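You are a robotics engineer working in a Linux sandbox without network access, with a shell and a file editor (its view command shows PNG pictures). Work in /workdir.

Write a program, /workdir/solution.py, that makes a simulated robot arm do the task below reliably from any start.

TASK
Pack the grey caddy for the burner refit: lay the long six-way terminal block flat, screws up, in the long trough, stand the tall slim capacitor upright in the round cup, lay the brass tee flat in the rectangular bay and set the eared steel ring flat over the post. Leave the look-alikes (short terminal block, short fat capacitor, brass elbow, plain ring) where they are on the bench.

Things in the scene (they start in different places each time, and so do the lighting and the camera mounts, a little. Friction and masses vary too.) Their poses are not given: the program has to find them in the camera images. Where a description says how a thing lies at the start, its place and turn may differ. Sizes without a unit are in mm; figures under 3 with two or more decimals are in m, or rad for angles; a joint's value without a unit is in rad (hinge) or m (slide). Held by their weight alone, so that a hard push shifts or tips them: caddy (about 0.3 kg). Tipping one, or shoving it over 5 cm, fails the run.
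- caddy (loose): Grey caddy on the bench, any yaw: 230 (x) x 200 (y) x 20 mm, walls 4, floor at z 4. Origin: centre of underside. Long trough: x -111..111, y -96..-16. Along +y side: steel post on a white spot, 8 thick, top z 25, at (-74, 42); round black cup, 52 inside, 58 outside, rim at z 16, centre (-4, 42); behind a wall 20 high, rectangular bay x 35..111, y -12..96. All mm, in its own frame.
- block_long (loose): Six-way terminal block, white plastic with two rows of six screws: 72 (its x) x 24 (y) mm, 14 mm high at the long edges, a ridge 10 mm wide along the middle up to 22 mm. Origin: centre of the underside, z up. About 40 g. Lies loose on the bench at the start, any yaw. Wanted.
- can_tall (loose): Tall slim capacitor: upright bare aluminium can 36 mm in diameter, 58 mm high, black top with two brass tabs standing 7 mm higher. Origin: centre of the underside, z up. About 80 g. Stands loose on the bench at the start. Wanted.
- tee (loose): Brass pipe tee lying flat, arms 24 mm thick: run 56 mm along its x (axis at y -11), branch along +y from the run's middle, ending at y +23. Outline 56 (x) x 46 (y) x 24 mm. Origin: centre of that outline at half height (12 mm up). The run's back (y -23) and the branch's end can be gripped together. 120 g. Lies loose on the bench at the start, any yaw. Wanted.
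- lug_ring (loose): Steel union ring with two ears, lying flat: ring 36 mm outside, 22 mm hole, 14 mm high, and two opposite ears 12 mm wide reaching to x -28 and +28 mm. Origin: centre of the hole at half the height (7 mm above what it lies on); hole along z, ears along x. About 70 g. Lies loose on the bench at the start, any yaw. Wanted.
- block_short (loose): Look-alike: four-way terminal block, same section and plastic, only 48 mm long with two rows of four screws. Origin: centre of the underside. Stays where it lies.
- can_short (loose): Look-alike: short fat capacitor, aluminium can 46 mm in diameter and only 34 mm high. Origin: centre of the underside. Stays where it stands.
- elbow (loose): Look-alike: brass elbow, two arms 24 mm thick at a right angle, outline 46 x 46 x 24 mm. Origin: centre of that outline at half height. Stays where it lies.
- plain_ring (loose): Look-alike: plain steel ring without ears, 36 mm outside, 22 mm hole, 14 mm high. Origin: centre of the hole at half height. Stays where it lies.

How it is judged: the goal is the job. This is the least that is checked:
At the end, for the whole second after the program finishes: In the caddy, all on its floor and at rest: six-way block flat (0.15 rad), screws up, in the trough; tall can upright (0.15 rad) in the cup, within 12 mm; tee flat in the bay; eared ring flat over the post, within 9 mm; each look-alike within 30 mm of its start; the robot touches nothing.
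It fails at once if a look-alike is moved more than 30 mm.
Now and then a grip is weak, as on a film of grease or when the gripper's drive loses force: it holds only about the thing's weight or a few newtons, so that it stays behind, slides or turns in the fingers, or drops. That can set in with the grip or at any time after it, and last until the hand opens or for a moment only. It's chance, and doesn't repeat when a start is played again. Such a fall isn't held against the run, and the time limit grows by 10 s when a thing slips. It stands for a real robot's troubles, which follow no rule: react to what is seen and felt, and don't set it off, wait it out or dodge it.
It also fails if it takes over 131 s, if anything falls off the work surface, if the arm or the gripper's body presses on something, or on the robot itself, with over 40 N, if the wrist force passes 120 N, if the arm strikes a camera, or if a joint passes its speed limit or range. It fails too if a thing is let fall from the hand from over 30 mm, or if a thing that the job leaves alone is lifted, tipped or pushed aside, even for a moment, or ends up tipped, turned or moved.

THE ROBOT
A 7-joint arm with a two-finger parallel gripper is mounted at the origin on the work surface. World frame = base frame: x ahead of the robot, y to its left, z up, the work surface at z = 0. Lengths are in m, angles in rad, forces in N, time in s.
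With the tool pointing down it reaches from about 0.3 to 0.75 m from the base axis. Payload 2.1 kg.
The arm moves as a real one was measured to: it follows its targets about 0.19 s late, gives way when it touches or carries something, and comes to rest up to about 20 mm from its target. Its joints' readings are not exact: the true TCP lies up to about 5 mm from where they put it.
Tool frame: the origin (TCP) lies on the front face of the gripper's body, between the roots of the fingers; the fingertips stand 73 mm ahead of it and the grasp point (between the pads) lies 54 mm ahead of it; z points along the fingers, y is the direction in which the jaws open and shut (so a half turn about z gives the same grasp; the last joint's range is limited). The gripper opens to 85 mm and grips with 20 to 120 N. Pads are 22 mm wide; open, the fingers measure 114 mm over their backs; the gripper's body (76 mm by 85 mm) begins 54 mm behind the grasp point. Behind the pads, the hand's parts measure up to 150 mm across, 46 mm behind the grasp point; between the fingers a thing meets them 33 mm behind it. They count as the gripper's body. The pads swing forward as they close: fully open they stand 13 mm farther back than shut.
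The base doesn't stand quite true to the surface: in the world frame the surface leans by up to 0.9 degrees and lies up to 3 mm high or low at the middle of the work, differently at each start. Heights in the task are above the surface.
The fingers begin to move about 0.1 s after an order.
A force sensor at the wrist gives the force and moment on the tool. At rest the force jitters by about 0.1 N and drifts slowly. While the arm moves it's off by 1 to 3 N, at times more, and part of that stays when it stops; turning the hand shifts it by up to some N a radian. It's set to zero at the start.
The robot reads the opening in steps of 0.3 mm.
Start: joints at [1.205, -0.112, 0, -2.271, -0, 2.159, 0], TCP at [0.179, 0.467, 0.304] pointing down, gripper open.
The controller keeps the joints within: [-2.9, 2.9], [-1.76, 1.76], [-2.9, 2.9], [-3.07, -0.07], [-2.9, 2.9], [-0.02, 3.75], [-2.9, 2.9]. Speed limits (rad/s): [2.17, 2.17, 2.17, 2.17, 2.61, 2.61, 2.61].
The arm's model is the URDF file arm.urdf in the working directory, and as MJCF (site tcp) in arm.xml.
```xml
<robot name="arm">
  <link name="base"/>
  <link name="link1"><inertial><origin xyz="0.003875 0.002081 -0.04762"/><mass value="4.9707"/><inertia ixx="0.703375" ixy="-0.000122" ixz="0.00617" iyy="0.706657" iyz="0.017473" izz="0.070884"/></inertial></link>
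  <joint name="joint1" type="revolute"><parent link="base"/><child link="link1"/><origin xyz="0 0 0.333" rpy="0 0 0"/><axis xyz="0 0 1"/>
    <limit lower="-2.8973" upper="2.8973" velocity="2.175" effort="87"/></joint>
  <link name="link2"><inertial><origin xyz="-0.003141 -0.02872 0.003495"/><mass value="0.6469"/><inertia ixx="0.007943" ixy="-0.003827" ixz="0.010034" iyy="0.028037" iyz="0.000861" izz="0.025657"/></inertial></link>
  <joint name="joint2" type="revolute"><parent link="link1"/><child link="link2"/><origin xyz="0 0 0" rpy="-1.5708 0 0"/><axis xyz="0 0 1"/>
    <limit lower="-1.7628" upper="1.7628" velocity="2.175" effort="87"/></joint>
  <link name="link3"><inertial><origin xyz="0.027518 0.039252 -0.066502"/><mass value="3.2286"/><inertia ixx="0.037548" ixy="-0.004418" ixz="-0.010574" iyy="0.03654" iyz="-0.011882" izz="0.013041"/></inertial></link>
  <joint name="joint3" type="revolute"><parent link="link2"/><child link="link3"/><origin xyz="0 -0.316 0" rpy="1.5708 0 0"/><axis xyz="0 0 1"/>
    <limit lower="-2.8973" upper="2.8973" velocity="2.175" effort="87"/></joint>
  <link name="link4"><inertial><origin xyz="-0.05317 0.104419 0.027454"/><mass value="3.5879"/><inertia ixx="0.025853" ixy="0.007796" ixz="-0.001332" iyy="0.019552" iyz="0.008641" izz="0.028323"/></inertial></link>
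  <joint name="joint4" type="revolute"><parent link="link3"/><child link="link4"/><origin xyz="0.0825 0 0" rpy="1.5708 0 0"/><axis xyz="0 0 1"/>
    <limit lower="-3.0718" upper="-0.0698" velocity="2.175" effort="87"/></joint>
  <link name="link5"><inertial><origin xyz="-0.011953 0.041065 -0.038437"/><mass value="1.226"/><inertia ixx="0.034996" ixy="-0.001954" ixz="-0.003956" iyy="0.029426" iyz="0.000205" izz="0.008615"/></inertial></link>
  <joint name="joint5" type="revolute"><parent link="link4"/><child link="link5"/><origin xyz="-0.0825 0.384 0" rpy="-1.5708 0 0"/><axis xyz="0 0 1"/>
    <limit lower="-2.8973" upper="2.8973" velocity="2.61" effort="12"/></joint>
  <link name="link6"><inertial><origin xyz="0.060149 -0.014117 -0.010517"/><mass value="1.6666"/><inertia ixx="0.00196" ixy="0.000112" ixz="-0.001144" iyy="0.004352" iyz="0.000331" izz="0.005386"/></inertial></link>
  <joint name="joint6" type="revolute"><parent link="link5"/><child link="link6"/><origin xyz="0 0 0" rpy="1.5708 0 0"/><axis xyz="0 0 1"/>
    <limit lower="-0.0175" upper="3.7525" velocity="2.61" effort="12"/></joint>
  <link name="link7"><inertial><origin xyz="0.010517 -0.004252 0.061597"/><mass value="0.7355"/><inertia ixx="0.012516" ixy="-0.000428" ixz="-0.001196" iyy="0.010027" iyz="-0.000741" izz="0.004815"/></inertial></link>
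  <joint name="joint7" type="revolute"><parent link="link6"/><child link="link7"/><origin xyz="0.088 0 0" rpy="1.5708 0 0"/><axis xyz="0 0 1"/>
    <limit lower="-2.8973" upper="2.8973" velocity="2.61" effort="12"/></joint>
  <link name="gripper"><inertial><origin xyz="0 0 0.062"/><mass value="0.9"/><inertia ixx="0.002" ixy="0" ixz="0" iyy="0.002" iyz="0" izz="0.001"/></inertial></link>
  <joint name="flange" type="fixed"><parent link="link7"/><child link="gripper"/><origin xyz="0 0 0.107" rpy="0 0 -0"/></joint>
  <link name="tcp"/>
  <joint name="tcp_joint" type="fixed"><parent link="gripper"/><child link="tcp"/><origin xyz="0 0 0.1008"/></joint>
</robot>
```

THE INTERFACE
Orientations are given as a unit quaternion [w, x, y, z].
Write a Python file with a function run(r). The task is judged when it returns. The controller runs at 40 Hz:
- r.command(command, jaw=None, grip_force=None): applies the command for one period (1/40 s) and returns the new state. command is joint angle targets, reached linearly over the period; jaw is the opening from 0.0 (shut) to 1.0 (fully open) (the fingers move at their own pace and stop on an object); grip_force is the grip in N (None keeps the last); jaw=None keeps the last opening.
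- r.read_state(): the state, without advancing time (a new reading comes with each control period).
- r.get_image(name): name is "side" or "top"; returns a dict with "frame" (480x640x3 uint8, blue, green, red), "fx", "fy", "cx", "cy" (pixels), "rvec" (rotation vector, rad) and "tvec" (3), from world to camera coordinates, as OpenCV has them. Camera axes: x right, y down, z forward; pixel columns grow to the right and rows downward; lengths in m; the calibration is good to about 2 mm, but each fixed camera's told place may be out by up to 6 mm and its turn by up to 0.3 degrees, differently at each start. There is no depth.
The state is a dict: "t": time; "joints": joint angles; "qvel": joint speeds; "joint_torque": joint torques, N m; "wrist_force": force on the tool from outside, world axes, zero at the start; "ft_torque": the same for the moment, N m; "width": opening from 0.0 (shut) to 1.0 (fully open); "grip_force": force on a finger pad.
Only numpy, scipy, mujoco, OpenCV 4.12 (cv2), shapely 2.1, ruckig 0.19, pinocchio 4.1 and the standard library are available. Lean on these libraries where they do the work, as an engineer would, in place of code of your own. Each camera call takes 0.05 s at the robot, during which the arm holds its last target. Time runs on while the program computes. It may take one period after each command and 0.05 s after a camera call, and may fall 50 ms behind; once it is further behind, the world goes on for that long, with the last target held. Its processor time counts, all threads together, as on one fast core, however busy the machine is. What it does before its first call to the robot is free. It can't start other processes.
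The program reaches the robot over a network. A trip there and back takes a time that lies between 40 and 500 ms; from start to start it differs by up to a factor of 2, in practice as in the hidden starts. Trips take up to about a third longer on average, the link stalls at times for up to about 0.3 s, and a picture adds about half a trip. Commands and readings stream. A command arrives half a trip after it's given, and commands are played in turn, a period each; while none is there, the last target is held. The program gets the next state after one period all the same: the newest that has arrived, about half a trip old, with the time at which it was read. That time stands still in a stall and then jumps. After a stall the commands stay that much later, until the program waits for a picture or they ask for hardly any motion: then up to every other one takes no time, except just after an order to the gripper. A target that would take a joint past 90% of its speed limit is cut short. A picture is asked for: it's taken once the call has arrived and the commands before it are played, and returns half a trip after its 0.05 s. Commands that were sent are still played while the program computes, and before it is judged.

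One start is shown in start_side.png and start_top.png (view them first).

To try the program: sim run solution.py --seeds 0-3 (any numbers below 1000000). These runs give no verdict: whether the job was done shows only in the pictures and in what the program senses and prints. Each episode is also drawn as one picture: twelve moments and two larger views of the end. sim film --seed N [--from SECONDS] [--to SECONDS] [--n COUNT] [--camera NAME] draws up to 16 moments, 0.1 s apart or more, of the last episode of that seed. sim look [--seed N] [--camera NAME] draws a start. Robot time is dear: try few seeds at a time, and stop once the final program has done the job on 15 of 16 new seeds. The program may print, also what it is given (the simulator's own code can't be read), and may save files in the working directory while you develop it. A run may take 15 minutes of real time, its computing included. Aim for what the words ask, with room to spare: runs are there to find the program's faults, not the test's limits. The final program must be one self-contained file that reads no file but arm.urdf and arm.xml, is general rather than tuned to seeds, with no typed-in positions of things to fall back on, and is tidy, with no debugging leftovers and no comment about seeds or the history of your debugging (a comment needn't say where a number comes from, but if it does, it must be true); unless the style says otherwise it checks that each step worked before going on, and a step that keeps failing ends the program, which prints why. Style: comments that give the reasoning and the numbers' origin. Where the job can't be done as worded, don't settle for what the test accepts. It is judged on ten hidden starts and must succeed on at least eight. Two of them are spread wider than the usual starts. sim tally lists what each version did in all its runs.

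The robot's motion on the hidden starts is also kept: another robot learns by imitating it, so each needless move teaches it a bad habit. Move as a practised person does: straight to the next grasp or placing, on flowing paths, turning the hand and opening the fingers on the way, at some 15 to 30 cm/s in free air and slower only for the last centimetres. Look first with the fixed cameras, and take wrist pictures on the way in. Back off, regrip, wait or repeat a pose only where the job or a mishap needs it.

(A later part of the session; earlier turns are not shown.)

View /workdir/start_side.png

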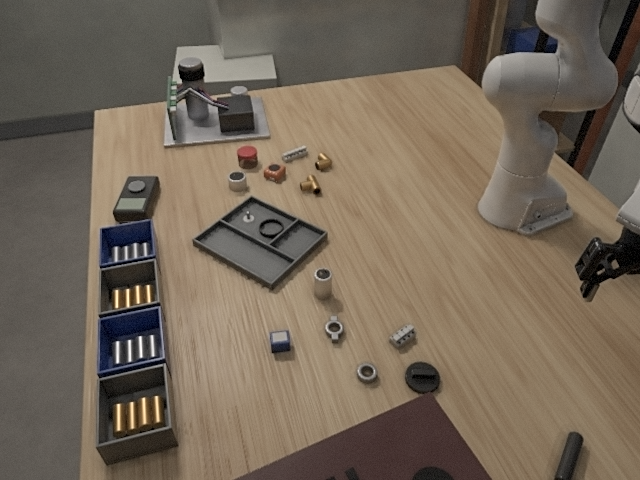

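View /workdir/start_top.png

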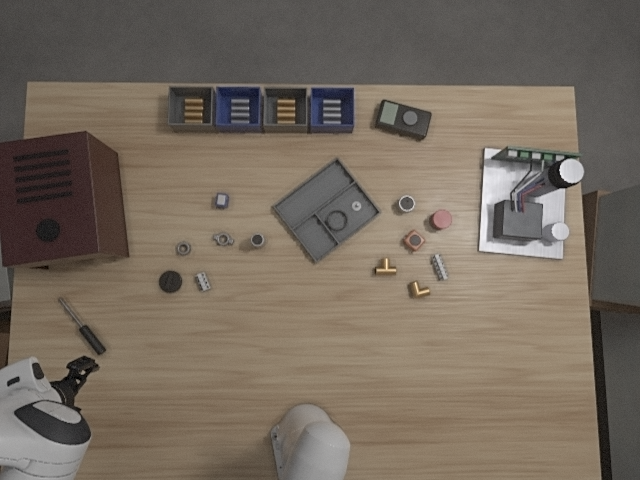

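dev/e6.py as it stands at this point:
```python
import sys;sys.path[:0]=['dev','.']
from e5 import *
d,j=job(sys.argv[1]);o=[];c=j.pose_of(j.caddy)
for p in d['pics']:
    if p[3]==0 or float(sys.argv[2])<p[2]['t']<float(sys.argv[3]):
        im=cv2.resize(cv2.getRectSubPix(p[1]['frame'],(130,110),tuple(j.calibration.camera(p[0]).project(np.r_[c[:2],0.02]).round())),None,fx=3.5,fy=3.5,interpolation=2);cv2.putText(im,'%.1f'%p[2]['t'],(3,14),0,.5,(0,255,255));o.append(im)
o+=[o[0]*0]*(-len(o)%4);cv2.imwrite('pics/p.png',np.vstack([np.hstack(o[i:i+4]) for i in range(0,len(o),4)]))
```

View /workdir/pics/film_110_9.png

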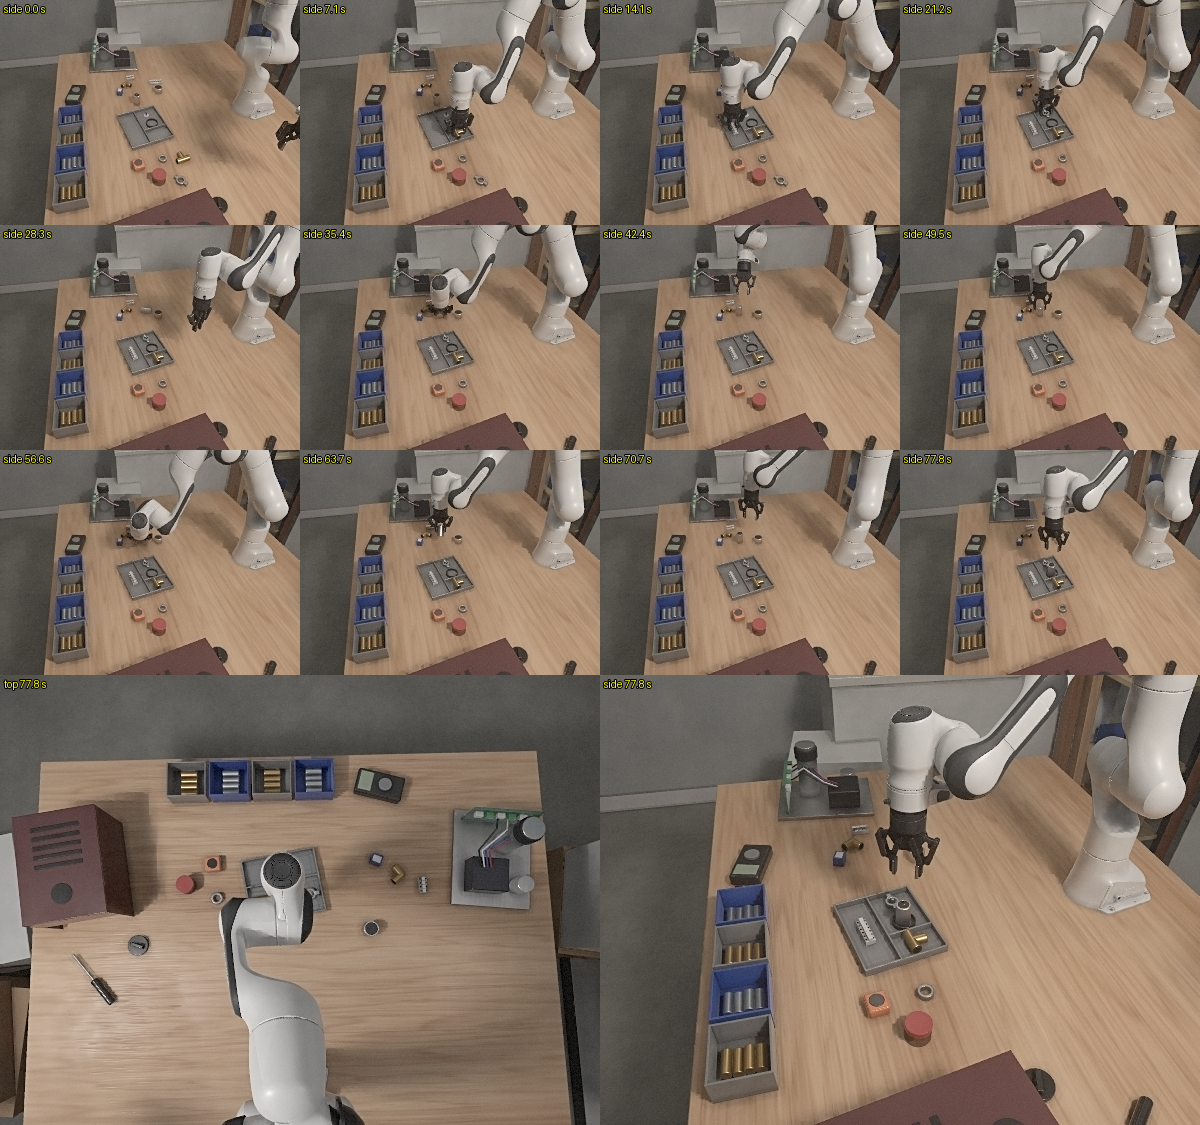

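```bash
cd /workdir; sim run solution.py --seeds 100-103; sim tally | tail -4
```

```text
seed 100: ran (27.63 s, 0.44 s of it while the program computed)
  peaks (forces smoothed over 0.04 s; joint_speed as a share of its limit): {'wrist_N': 7.45, 'joint_speed': 0.54}
  printed:
      7.5 s: tee put in its place
     13.6 s: block put in its place
     19.8 s: ring put in its place
     24.9 s: can put in its place
     26.3 s: all four parts are packed
seed 101: ran (31.76 s, 0.4 s of it while the program computed)
  peaks (forces smoothed over 0.04 s; joint_speed as a share of its limit): {'wrist_N': 7.47, 'joint_speed': 0.4}
  printed:
      7.9 s: tee put in its place
     15.3 s: block put in its place
     22.3 s: ring put in its place
     28.9 s: can put in its place
     30.4 s: all four parts are packed
seed 102: ran (32.91 s, 0.44 s of it while the program computed)
  peaks (forces smoothed over 0.04 s; joint_speed as a share of its limit): {'wrist_N': 13.54, 'joint_speed': 0.62}
  printed:
     10.1 s: block put in its place
     17.4 s: tee put in its place
     23.5 s: ring put in its place
     30.3 s: can put in its place
     31.6 s: all four parts are packed
seed 103: ran (30.68 s, 0.5 s of it while the program computed)
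  peaks (forces smoothed over 0.04 s; joint_speed as a share of its limit): {'wrist_N': 8.11, 'joint_speed': 0.37}
  printed:
      8.0 s: tee put in its place
     15.4 s: block put in its place
     20.8 s: ring put in its place
     28.0 s: can put in its place
     29.4 s: all four parts are packed
seed 100 drawn, picture: /workdir/pics/film_114_100.png
seed 101 drawn, picture: /workdir/pics/film_114_101.png
seed 102 drawn, picture: /workdir/pics/film_114_102.png
seed 103 drawn, picture: /workdir/pics/film_114_103.png
4 run
version 5, dev/touch.py: 6 runs, on seeds 9,11,13-14,16-17; peak wrist force 19 N, highest fall 0 mm, largest shift of a thing to be left alone 0 mm
version 6, dev/cap2.py: 60 runs, on seeds 24-83; peak wrist force 0 N, highest fall 0 mm, largest shift of a thing to be left alone 0 mm
version 7, dev/flip.py: 1 runs, on seeds 9; peak wrist force 8 N, highest fall 22 mm, largest shift of a thing to be left alone 0 mm
version 8, solution.py as it stands: 4 runs, on seeds 100-103; peak wrist force 14 N, highest fall 0 mm, largest shift of a thing to be left alone 0 mm
```

```bash
cd /workdir; cat > dev/ends.py <<'P'
import sys,glob,cv2,numpy as np
rows=[]
for s in sys.argv[1:]:
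    im=cv2.imread(sorted(glob.glob(f'pics/film_*_{s}.png'))[-1])
    a=cv2.resize(im[:225,:300][25:215,20:250],(460,380),interpolation=2);b=im[675:,600:][50:430,40:500]
    c=cv2.resize(im[675:,600:][175:325,200:390],(481,380),interpolation=2)
    r=np.hstack([a,b,c]);cv2.putText(r,s,(5,20),0,.7,(0,255,255),2);rows.append(r)
cv2.imwrite('pics/p.png',np.vstack(rows))
P
python dev/ends.py 100 101 102 103
```

View /workdir/pics/p.png

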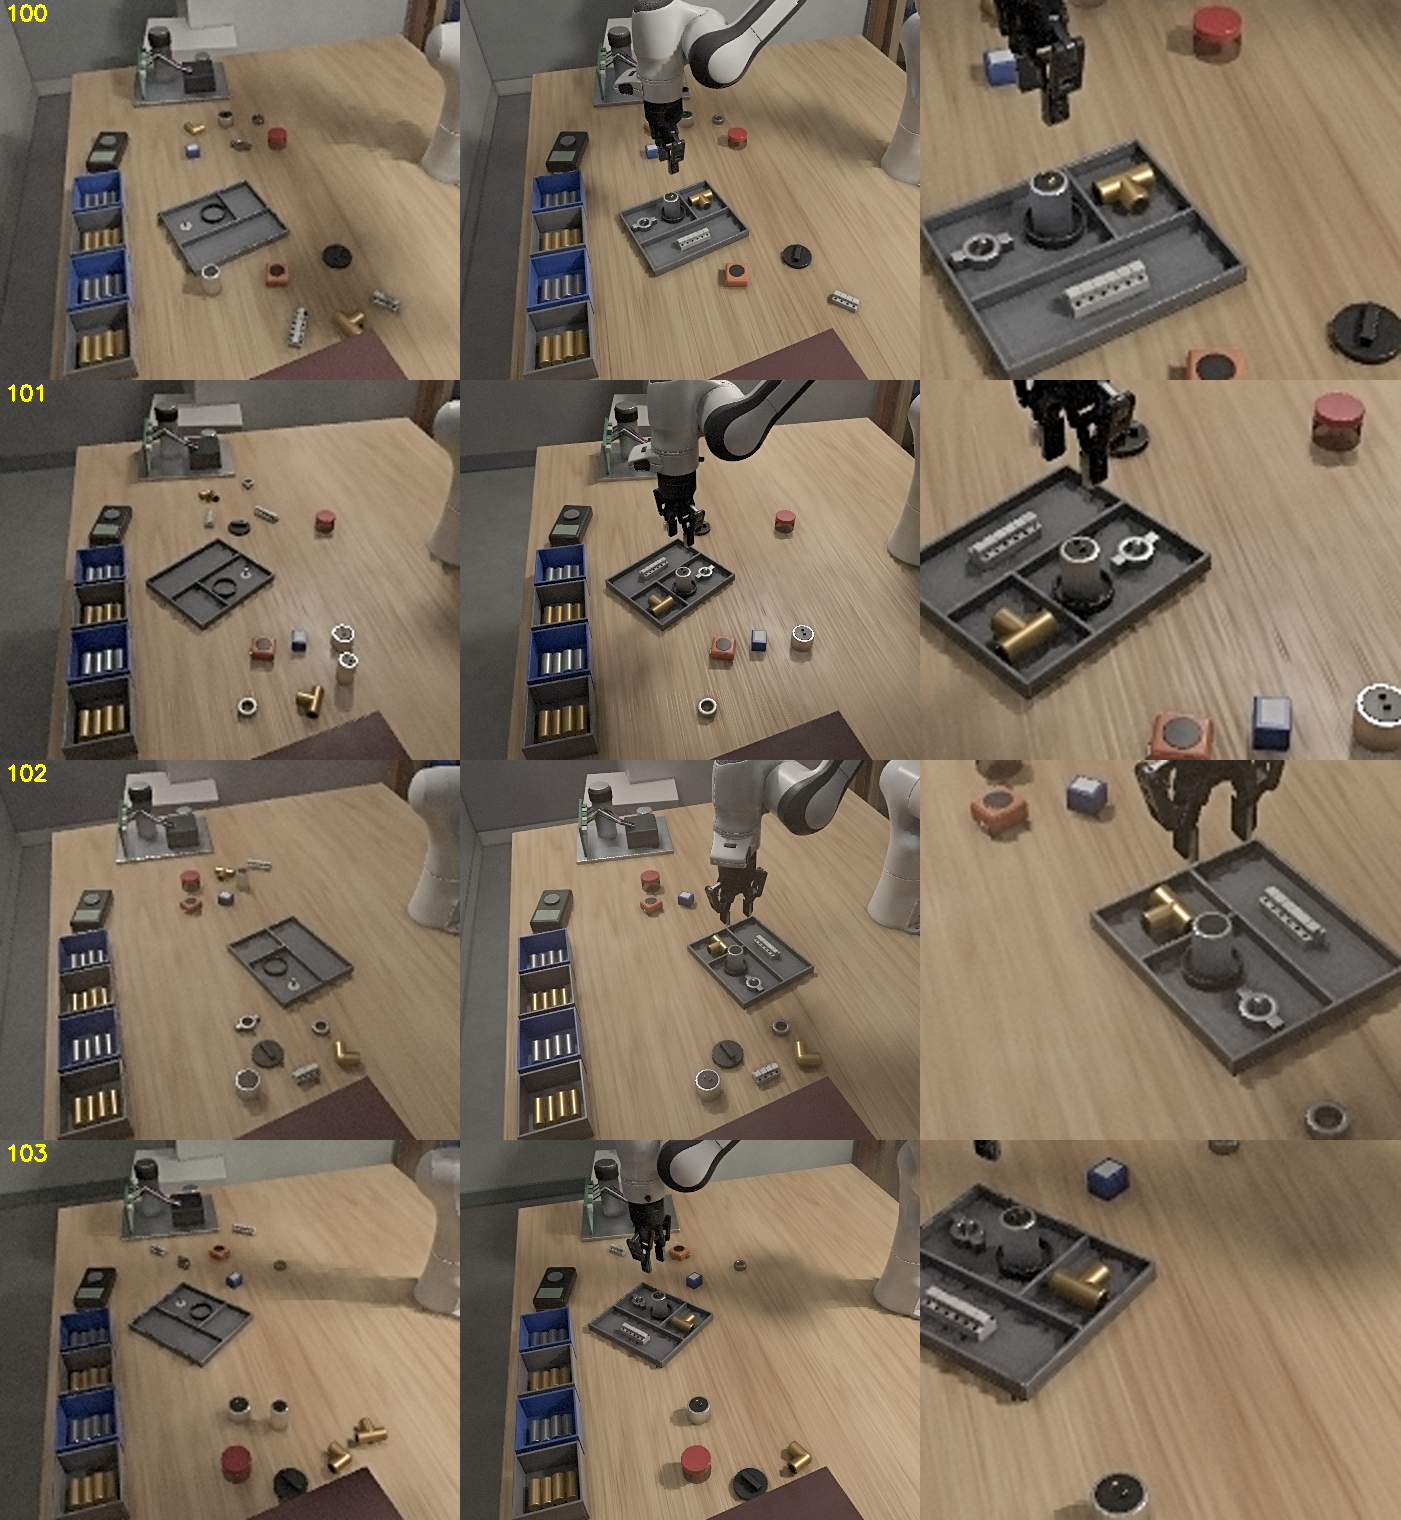

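```bash
cd /workdir; sim run solution.py --seeds 104-107 | grep -v drawn; python dev/ends.py 104 105 106 107
```

View /workdir/pics/p.png

```text
seed 104: ran (30.54 s, 0.38 s of it while the program computed)
  peaks (forces smoothed over 0.04 s; joint_speed as a share of its limit): {'wrist_N': 9.25, 'joint_speed': 0.48}
  printed:
      7.6 s: tee put in its place
     13.9 s: block put in its place
     20.3 s: ring put in its place
     27.9 s: can put in its place
     29.2 s: all four parts are packed
seed 105: ran (28.92 s, 0.35 s of it while the program computed)
  peaks (forces smoothed over 0.04 s; joint_speed as a share of its limit): {'wrist_N': 7.05, 'joint_speed': 0.49}
  printed:
      8.3 s: block put in its place
     14.6 s: tee put in its place
     20.2 s: ring put in its place
     26.2 s: can put in its place
     27.6 s: all four parts are packed
seed 106: ran (34.96 s, 0.52 s of it while the program computed)
  peaks (forces smoothed over 0.04 s; joint_speed as a share of its limit): {'wrist_N': 10.58, 'joint_speed': 0.55}
  printed:
      8.8 s: block put in its place
     15.7 s: tee: it touched down 12 mm off the floor
     17.8 s: tee found in its place
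     25.6 s: ring put in its place
     32.3 s: can put in its place
     33.6 s: all four parts are packed
seed 107: ran (31.37 s, 0.38 s of it while the program computed)
  peaks (forces smoothed over 0.04 s; joint_speed as a share of its limit): {'wrist_N': 7.14, 'joint_speed': 0.63}
  printed:
      8.7 s: block put in its place
     17.1 s: tee put in its place
     22.2 s: ring put in its place
     28.6 s: can put in its place
     30.0 s: all four parts are packed
4 run
```

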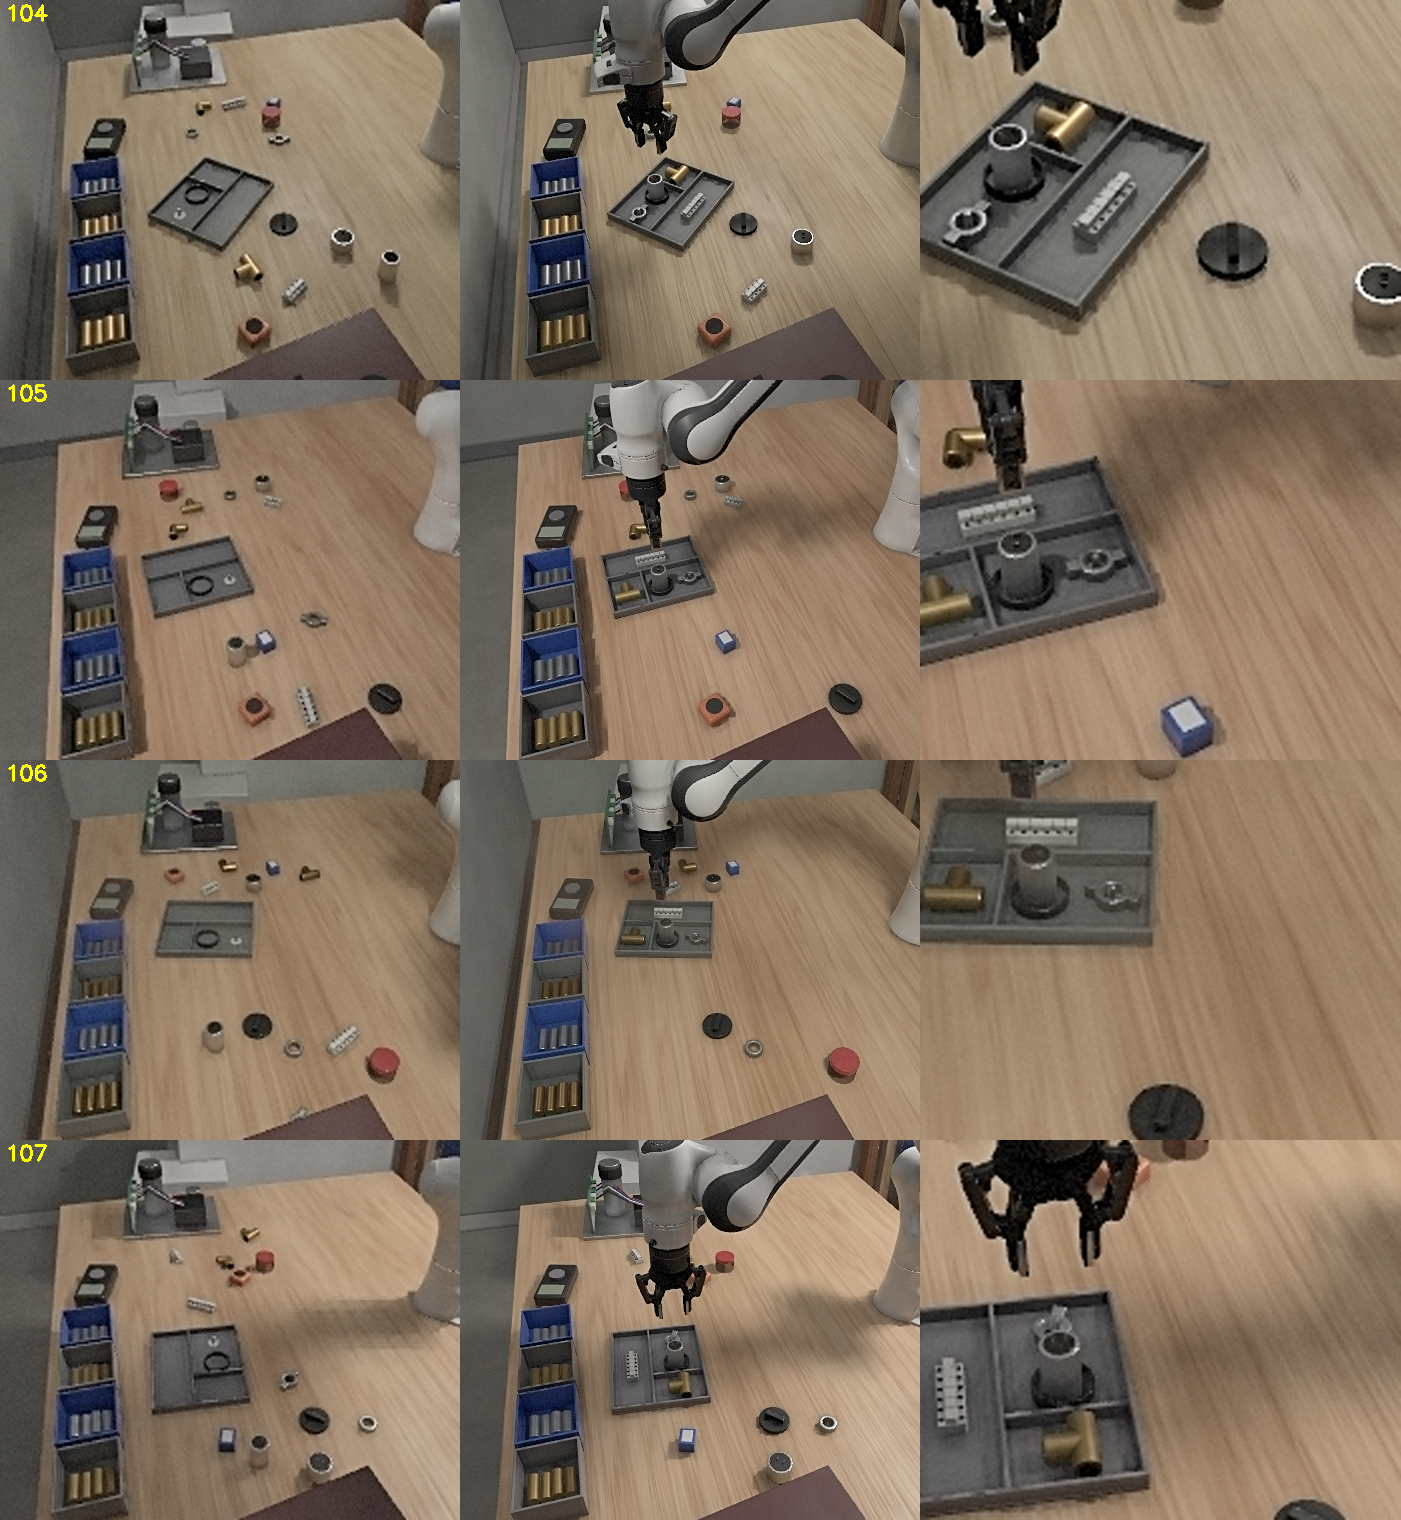

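```bash
cd /workdir; sim film --seed 106 --from 11 --to 16 --n 16 --camera side; sim tally | tail -1
```

```text
picture: /workdir/pics/part_0_106.png
version 8, solution.py as it stands: 8 runs, on seeds 100-107; peak wrist force 14 N, highest fall 0 mm, largest shift of a thing to be left alone 0 mm
```

View /workdir/pics/part_0_106.png

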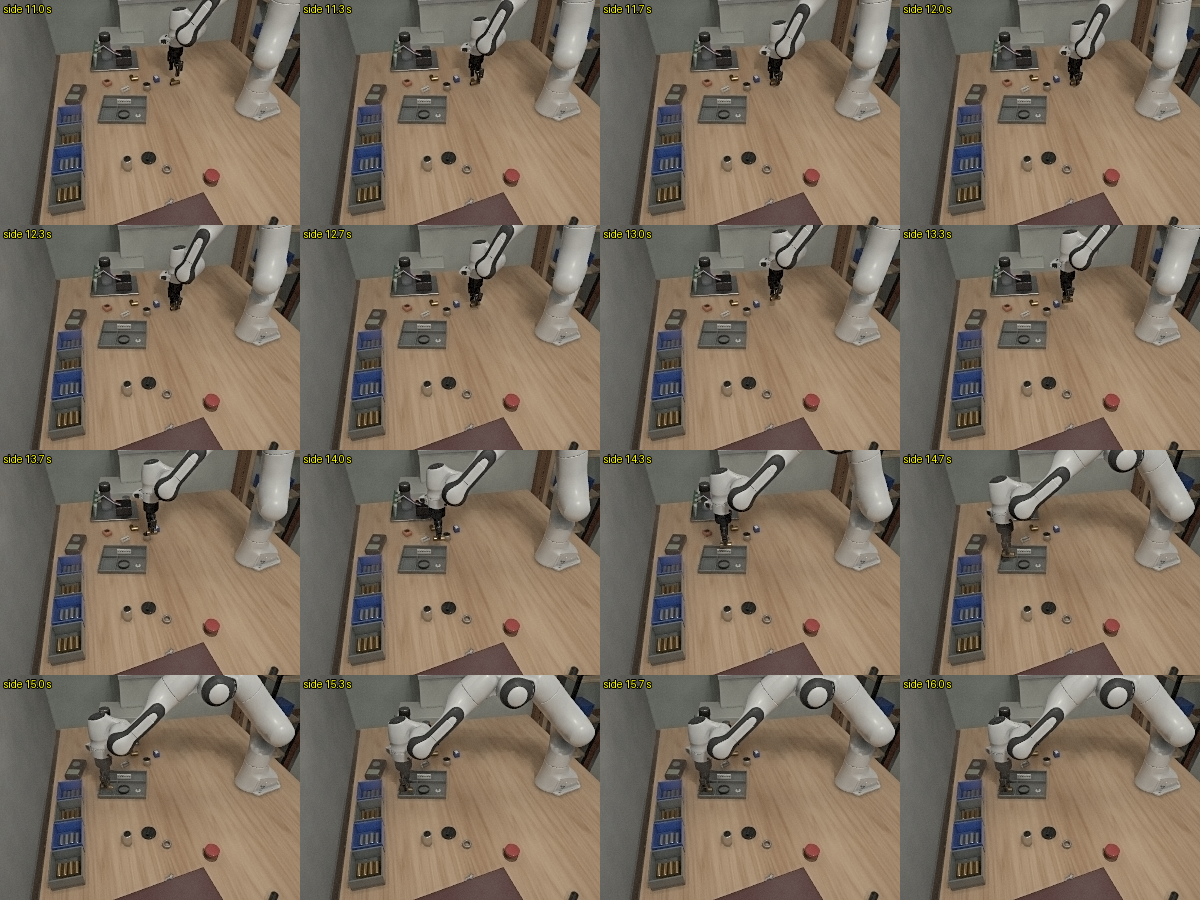

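```bash
cd /workdir; sim run solution.py --seeds 106 | grep -v drawn; sim run solution.py --seeds 108-111 | grep -v drawn; python dev/ends.py 108 109 110 111
```

View /workdir/pics/p.png

```text
seed 106: ran (33.98 s, 0.35 s of it while the program computed)
  peaks (forces smoothed over 0.04 s; joint_speed as a share of its limit): {'wrist_N': 9.16, 'joint_speed': 0.51}
  printed:
      9.4 s: block put in its place
     16.3 s: tee put in its place
     24.8 s: ring put in its place
     31.1 s: can put in its place
     32.7 s: all four parts are packed
1 run
seed 108: ran (28.57 s, 0.38 s of it while the program computed)
  peaks (forces smoothed over 0.04 s; joint_speed as a share of its limit): {'wrist_N': 8.19, 'joint_speed': 0.5}
  printed:
      7.5 s: tee put in its place
     14.3 s: block put in its place
     19.6 s: ring put in its place
     25.9 s: can put in its place
     27.3 s: all four parts are packed
seed 109: ran (39.12 s, 0.58 s of it while the program computed)
  peaks (forces smoothed over 0.04 s; joint_speed as a share of its limit): {'wrist_N': 15.14, 'joint_speed': 0.54}
  printed:
      7.8 s: tee put in its place
     14.0 s: block put in its place
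     18.3 s: ring: it slipped out of the fingers
     20.0 s: ring found out of its place
     23.5 s: ring: it slipped out of the fingers
     25.5 s: ring found out of its place
     31.1 s: ring put in its place
     36.5 s: can put in its place
     37.8 s: all four parts are packed
seed 110: ran (28.65 s, 0.41 s of it while the program computed)
  peaks (forces smoothed over 0.04 s; joint_speed as a share of its limit): {'wrist_N': 9.5, 'joint_speed': 0.53}
  printed:
      8.4 s: block put in its place
     13.4 s: tee put in its place
     19.2 s: ring put in its place
     26.0 s: can put in its place
     27.3 s: all four parts are packed
seed 111: ran (26.64 s, 0.33 s of it while the program computed)
  peaks (forces smoothed over 0.04 s; joint_speed as a share of its limit): {'wrist_N': 12.34, 'joint_speed': 0.64}
  printed:
      7.0 s: block put in its place
     13.3 s: tee put in its place
     19.0 s: ring put in its place
     24.0 s: can put in its place
     25.3 s: all four parts are packed
4 run
```

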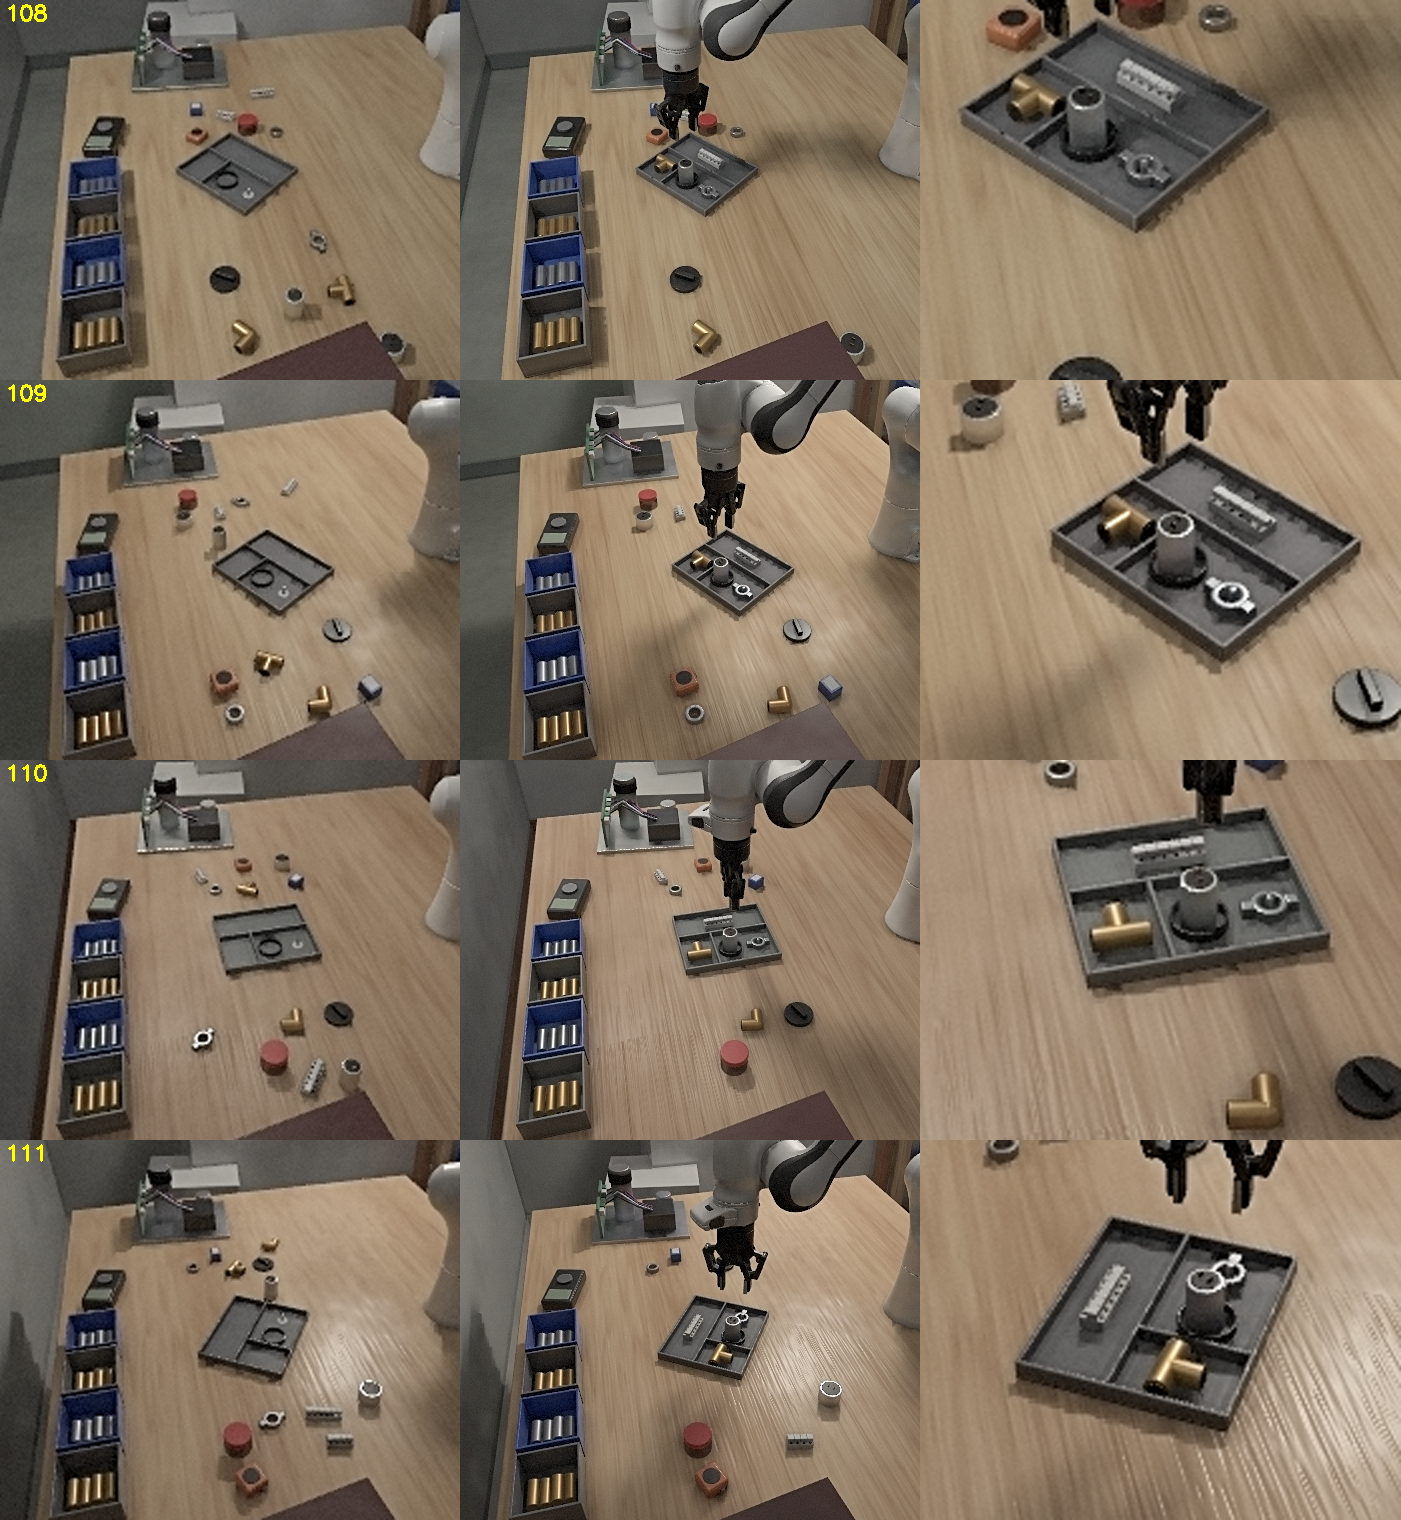

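```bash
cd /workdir; sim run solution.py --seeds 109 | grep -v drawn; sim run solution.py --seeds 112-115 | grep -v drawn; python dev/ends.py 112 113 114 115; sim tally | tail -1
```

View /workdir/pics/p.png

```text
seed 109: ran (28.81 s, 0.37 s of it while the program computed)
  peaks (forces smoothed over 0.04 s; joint_speed as a share of its limit): {'wrist_N': 17.93, 'joint_speed': 0.54}
  printed:
      7.8 s: tee put in its place
     14.0 s: block put in its place
     20.7 s: ring put in its place
     26.1 s: can put in its place
     27.5 s: all four parts are packed
1 run
seed 112: ran (37.58 s, 0.68 s of it while the program computed)
  peaks (forces smoothed over 0.04 s; joint_speed as a share of its limit): {'wrist_N': 10.13, 'joint_speed': 0.8}
  printed:
      7.4 s: block put in its place
     10.4 s: tee: the fingers shut on 52 mm
     12.4 s: tee found out of its place
     15.1 s: tee: the fingers shut on 56 mm
     17.5 s: tee found out of its place
     22.7 s: tee put in its place
     27.3 s: ring put in its place
     34.9 s: can put in its place
     36.2 s: all four parts are packed
seed 113: ran (32.85 s, 0.51 s of it while the program computed)
  peaks (forces smoothed over 0.04 s; joint_speed as a share of its limit): {'wrist_N': 9.08, 'joint_speed': 0.5}
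  printed:
      8.7 s: block put in its place
     17.0 s: tee put in its place
     23.8 s: ring put in its place
     30.1 s: can put in its place
     31.5 s: all four parts are packed
seed 114: ran (32.22 s, 0.46 s of it while the program computed)
  peaks (forces smoothed over 0.04 s; joint_speed as a share of its limit): {'wrist_N': 9.0, 'joint_speed': 0.39}
  printed:
      7.0 s: tee put in its place
     13.8 s: block put in its place
     22.1 s: ring put in its place
     29.2 s: can put in its place
     30.9 s: all four parts are packed
seed 115: ran (30.87 s, 0.45 s of it while the program computed)
  peaks (forces smoothed over 0.04 s; joint_speed as a share of its limit): {'wrist_N': 10.17, 'joint_speed': 0.43}
  printed:
      9.6 s: tee put in its place
     16.3 s: block put in its place
     21.6 s: ring put in its place
     28.3 s: can put in its place
     29.6 s: all four parts are packed
4 run
version 8, solution.py as it stands: 18 runs, on seeds 100-115; peak wrist force 18 N, highest fall 0 mm, largest shift of a thing to be left alone 0 mm
```

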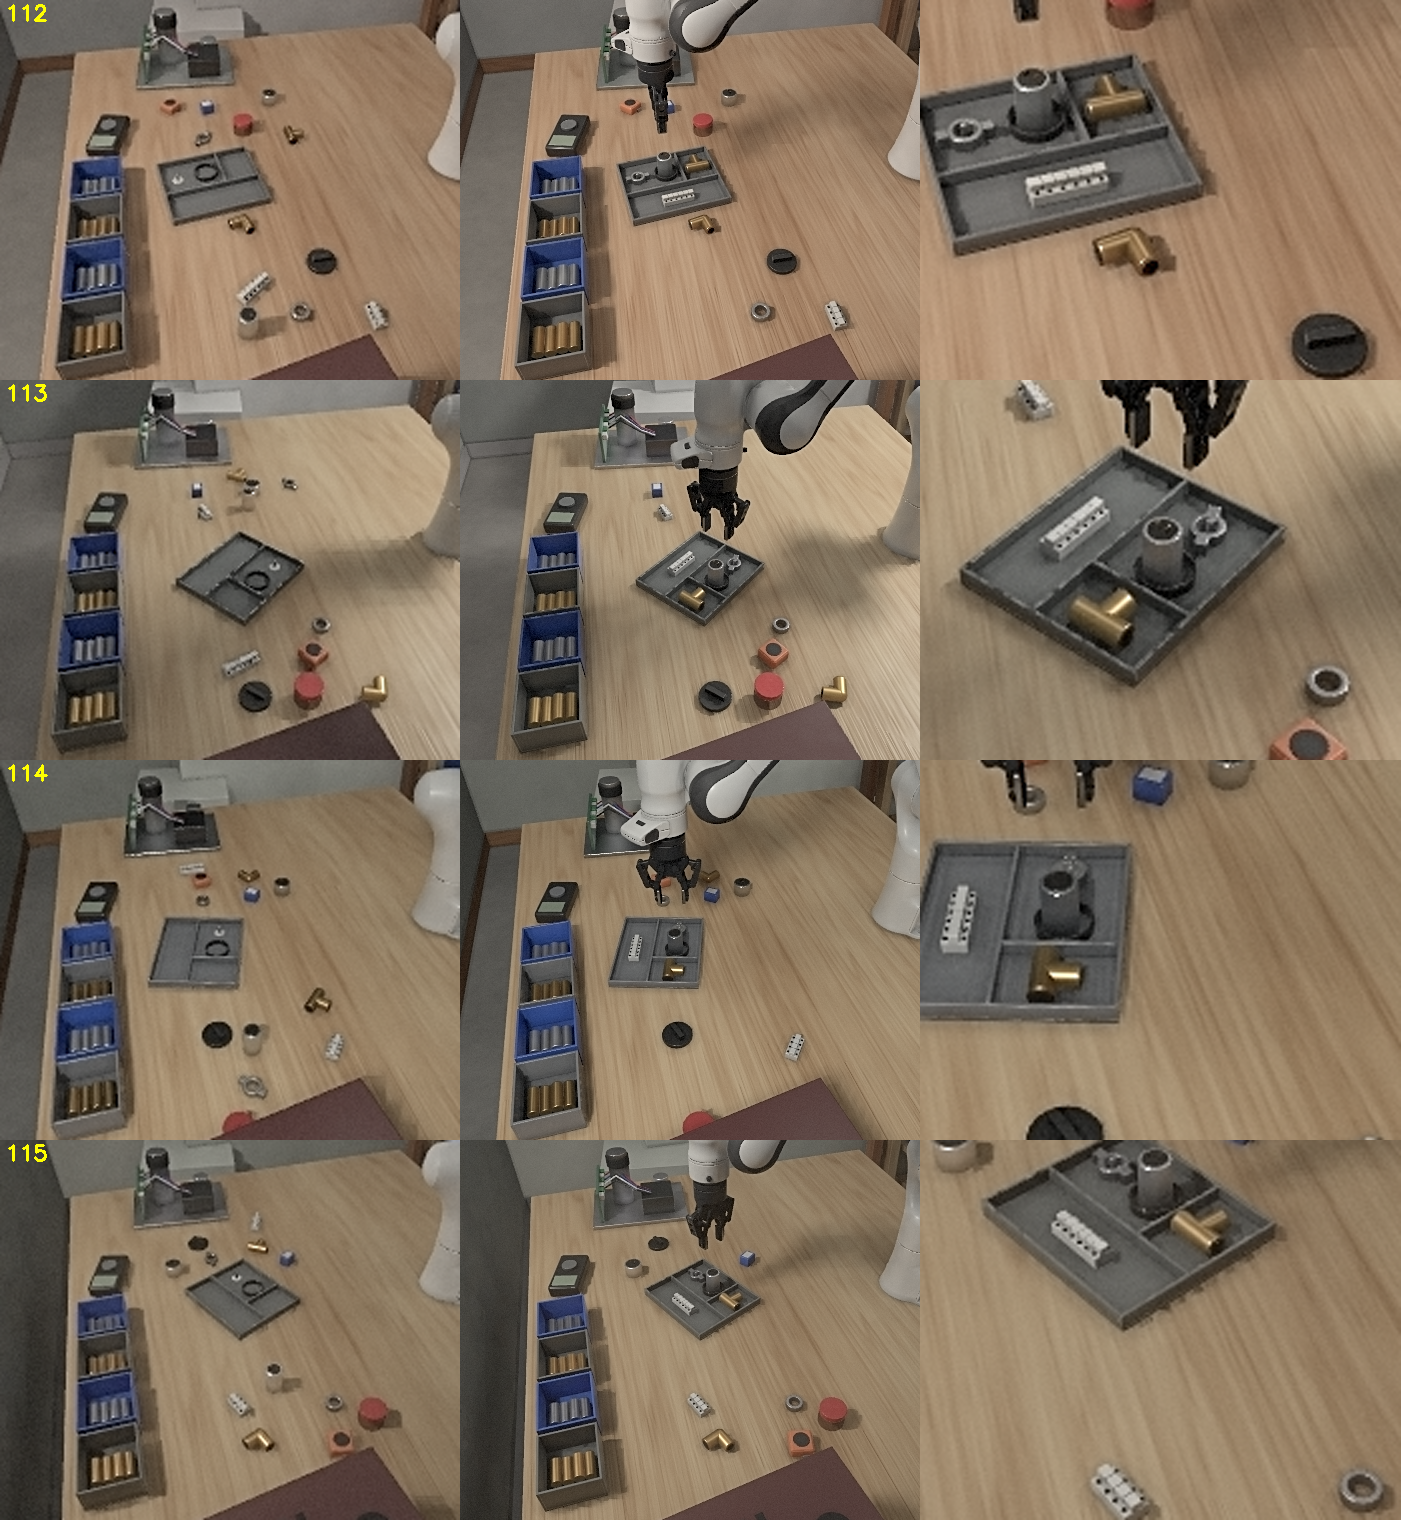

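```bash
cd /workdir; sim film --seed 112 --from 8.8 --to 20 --n 16 --camera side; grep -n "open(\|seed\|debug" solution.py; wc -l solution.py
```

```text
picture: /workdir/pics/part_1_112.png
1391 solution.py
```

```bash
cd /workdir; python - <<'P'
import cv2,numpy as np
im=cv2.imread('pics/part_1_112.png')
t=[cv2.resize(im[r*225:,c*300:][55:125,120:200],(320,280),interpolation=2) for r in range(4) for c in range(4)]
cv2.imwrite('pics/p.png',np.vstack([np.hstack(t[i:i+4]) for i in range(0,16,4)]))
P
```

View /workdir/pics/p.png

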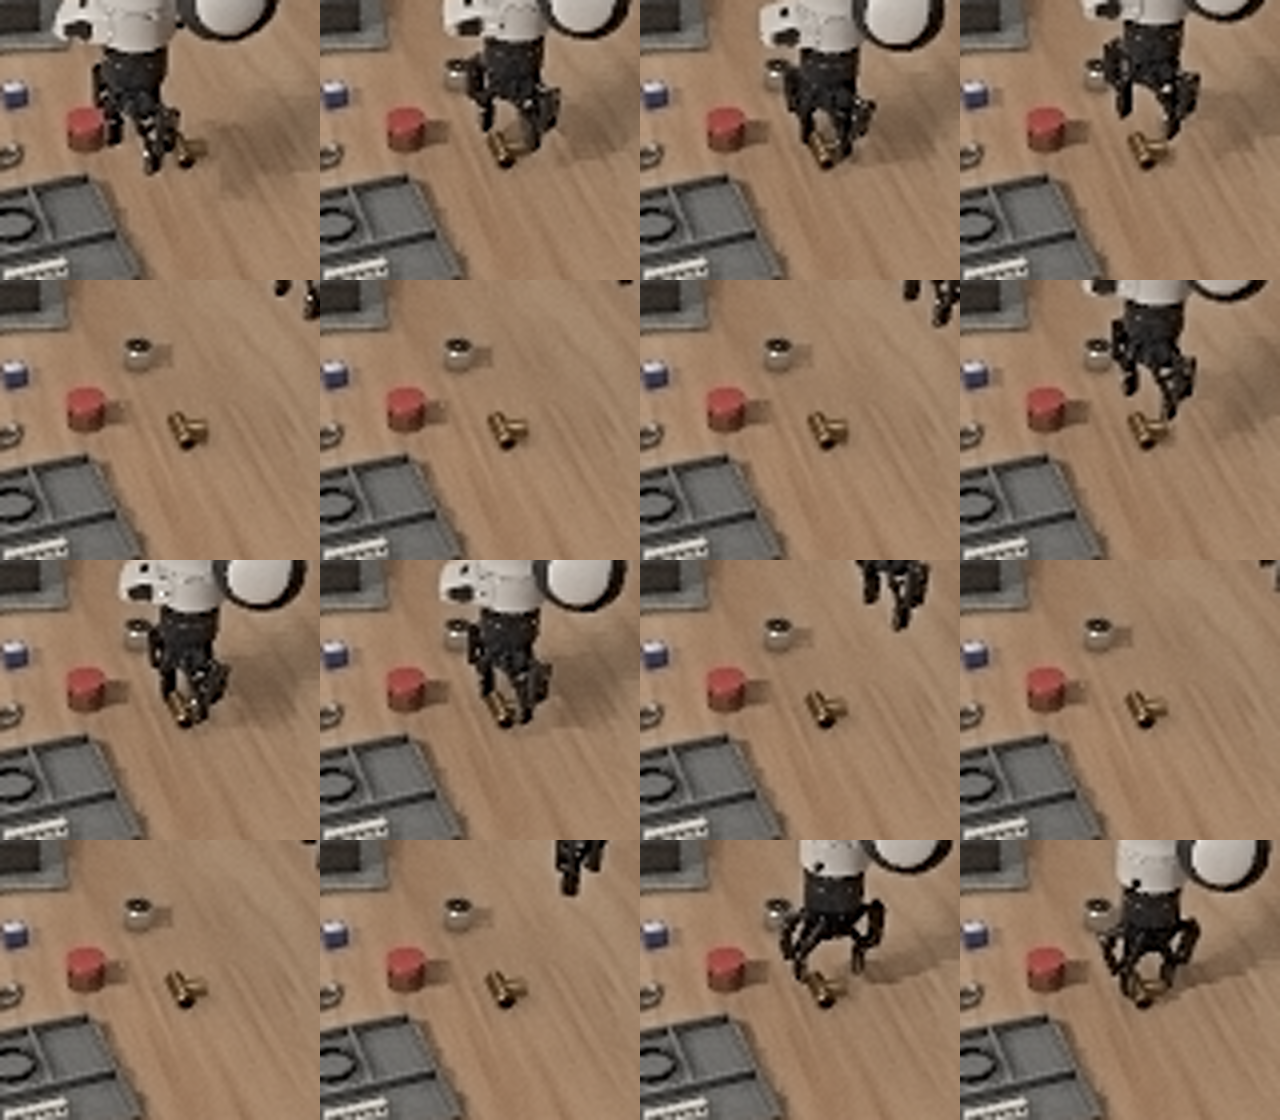

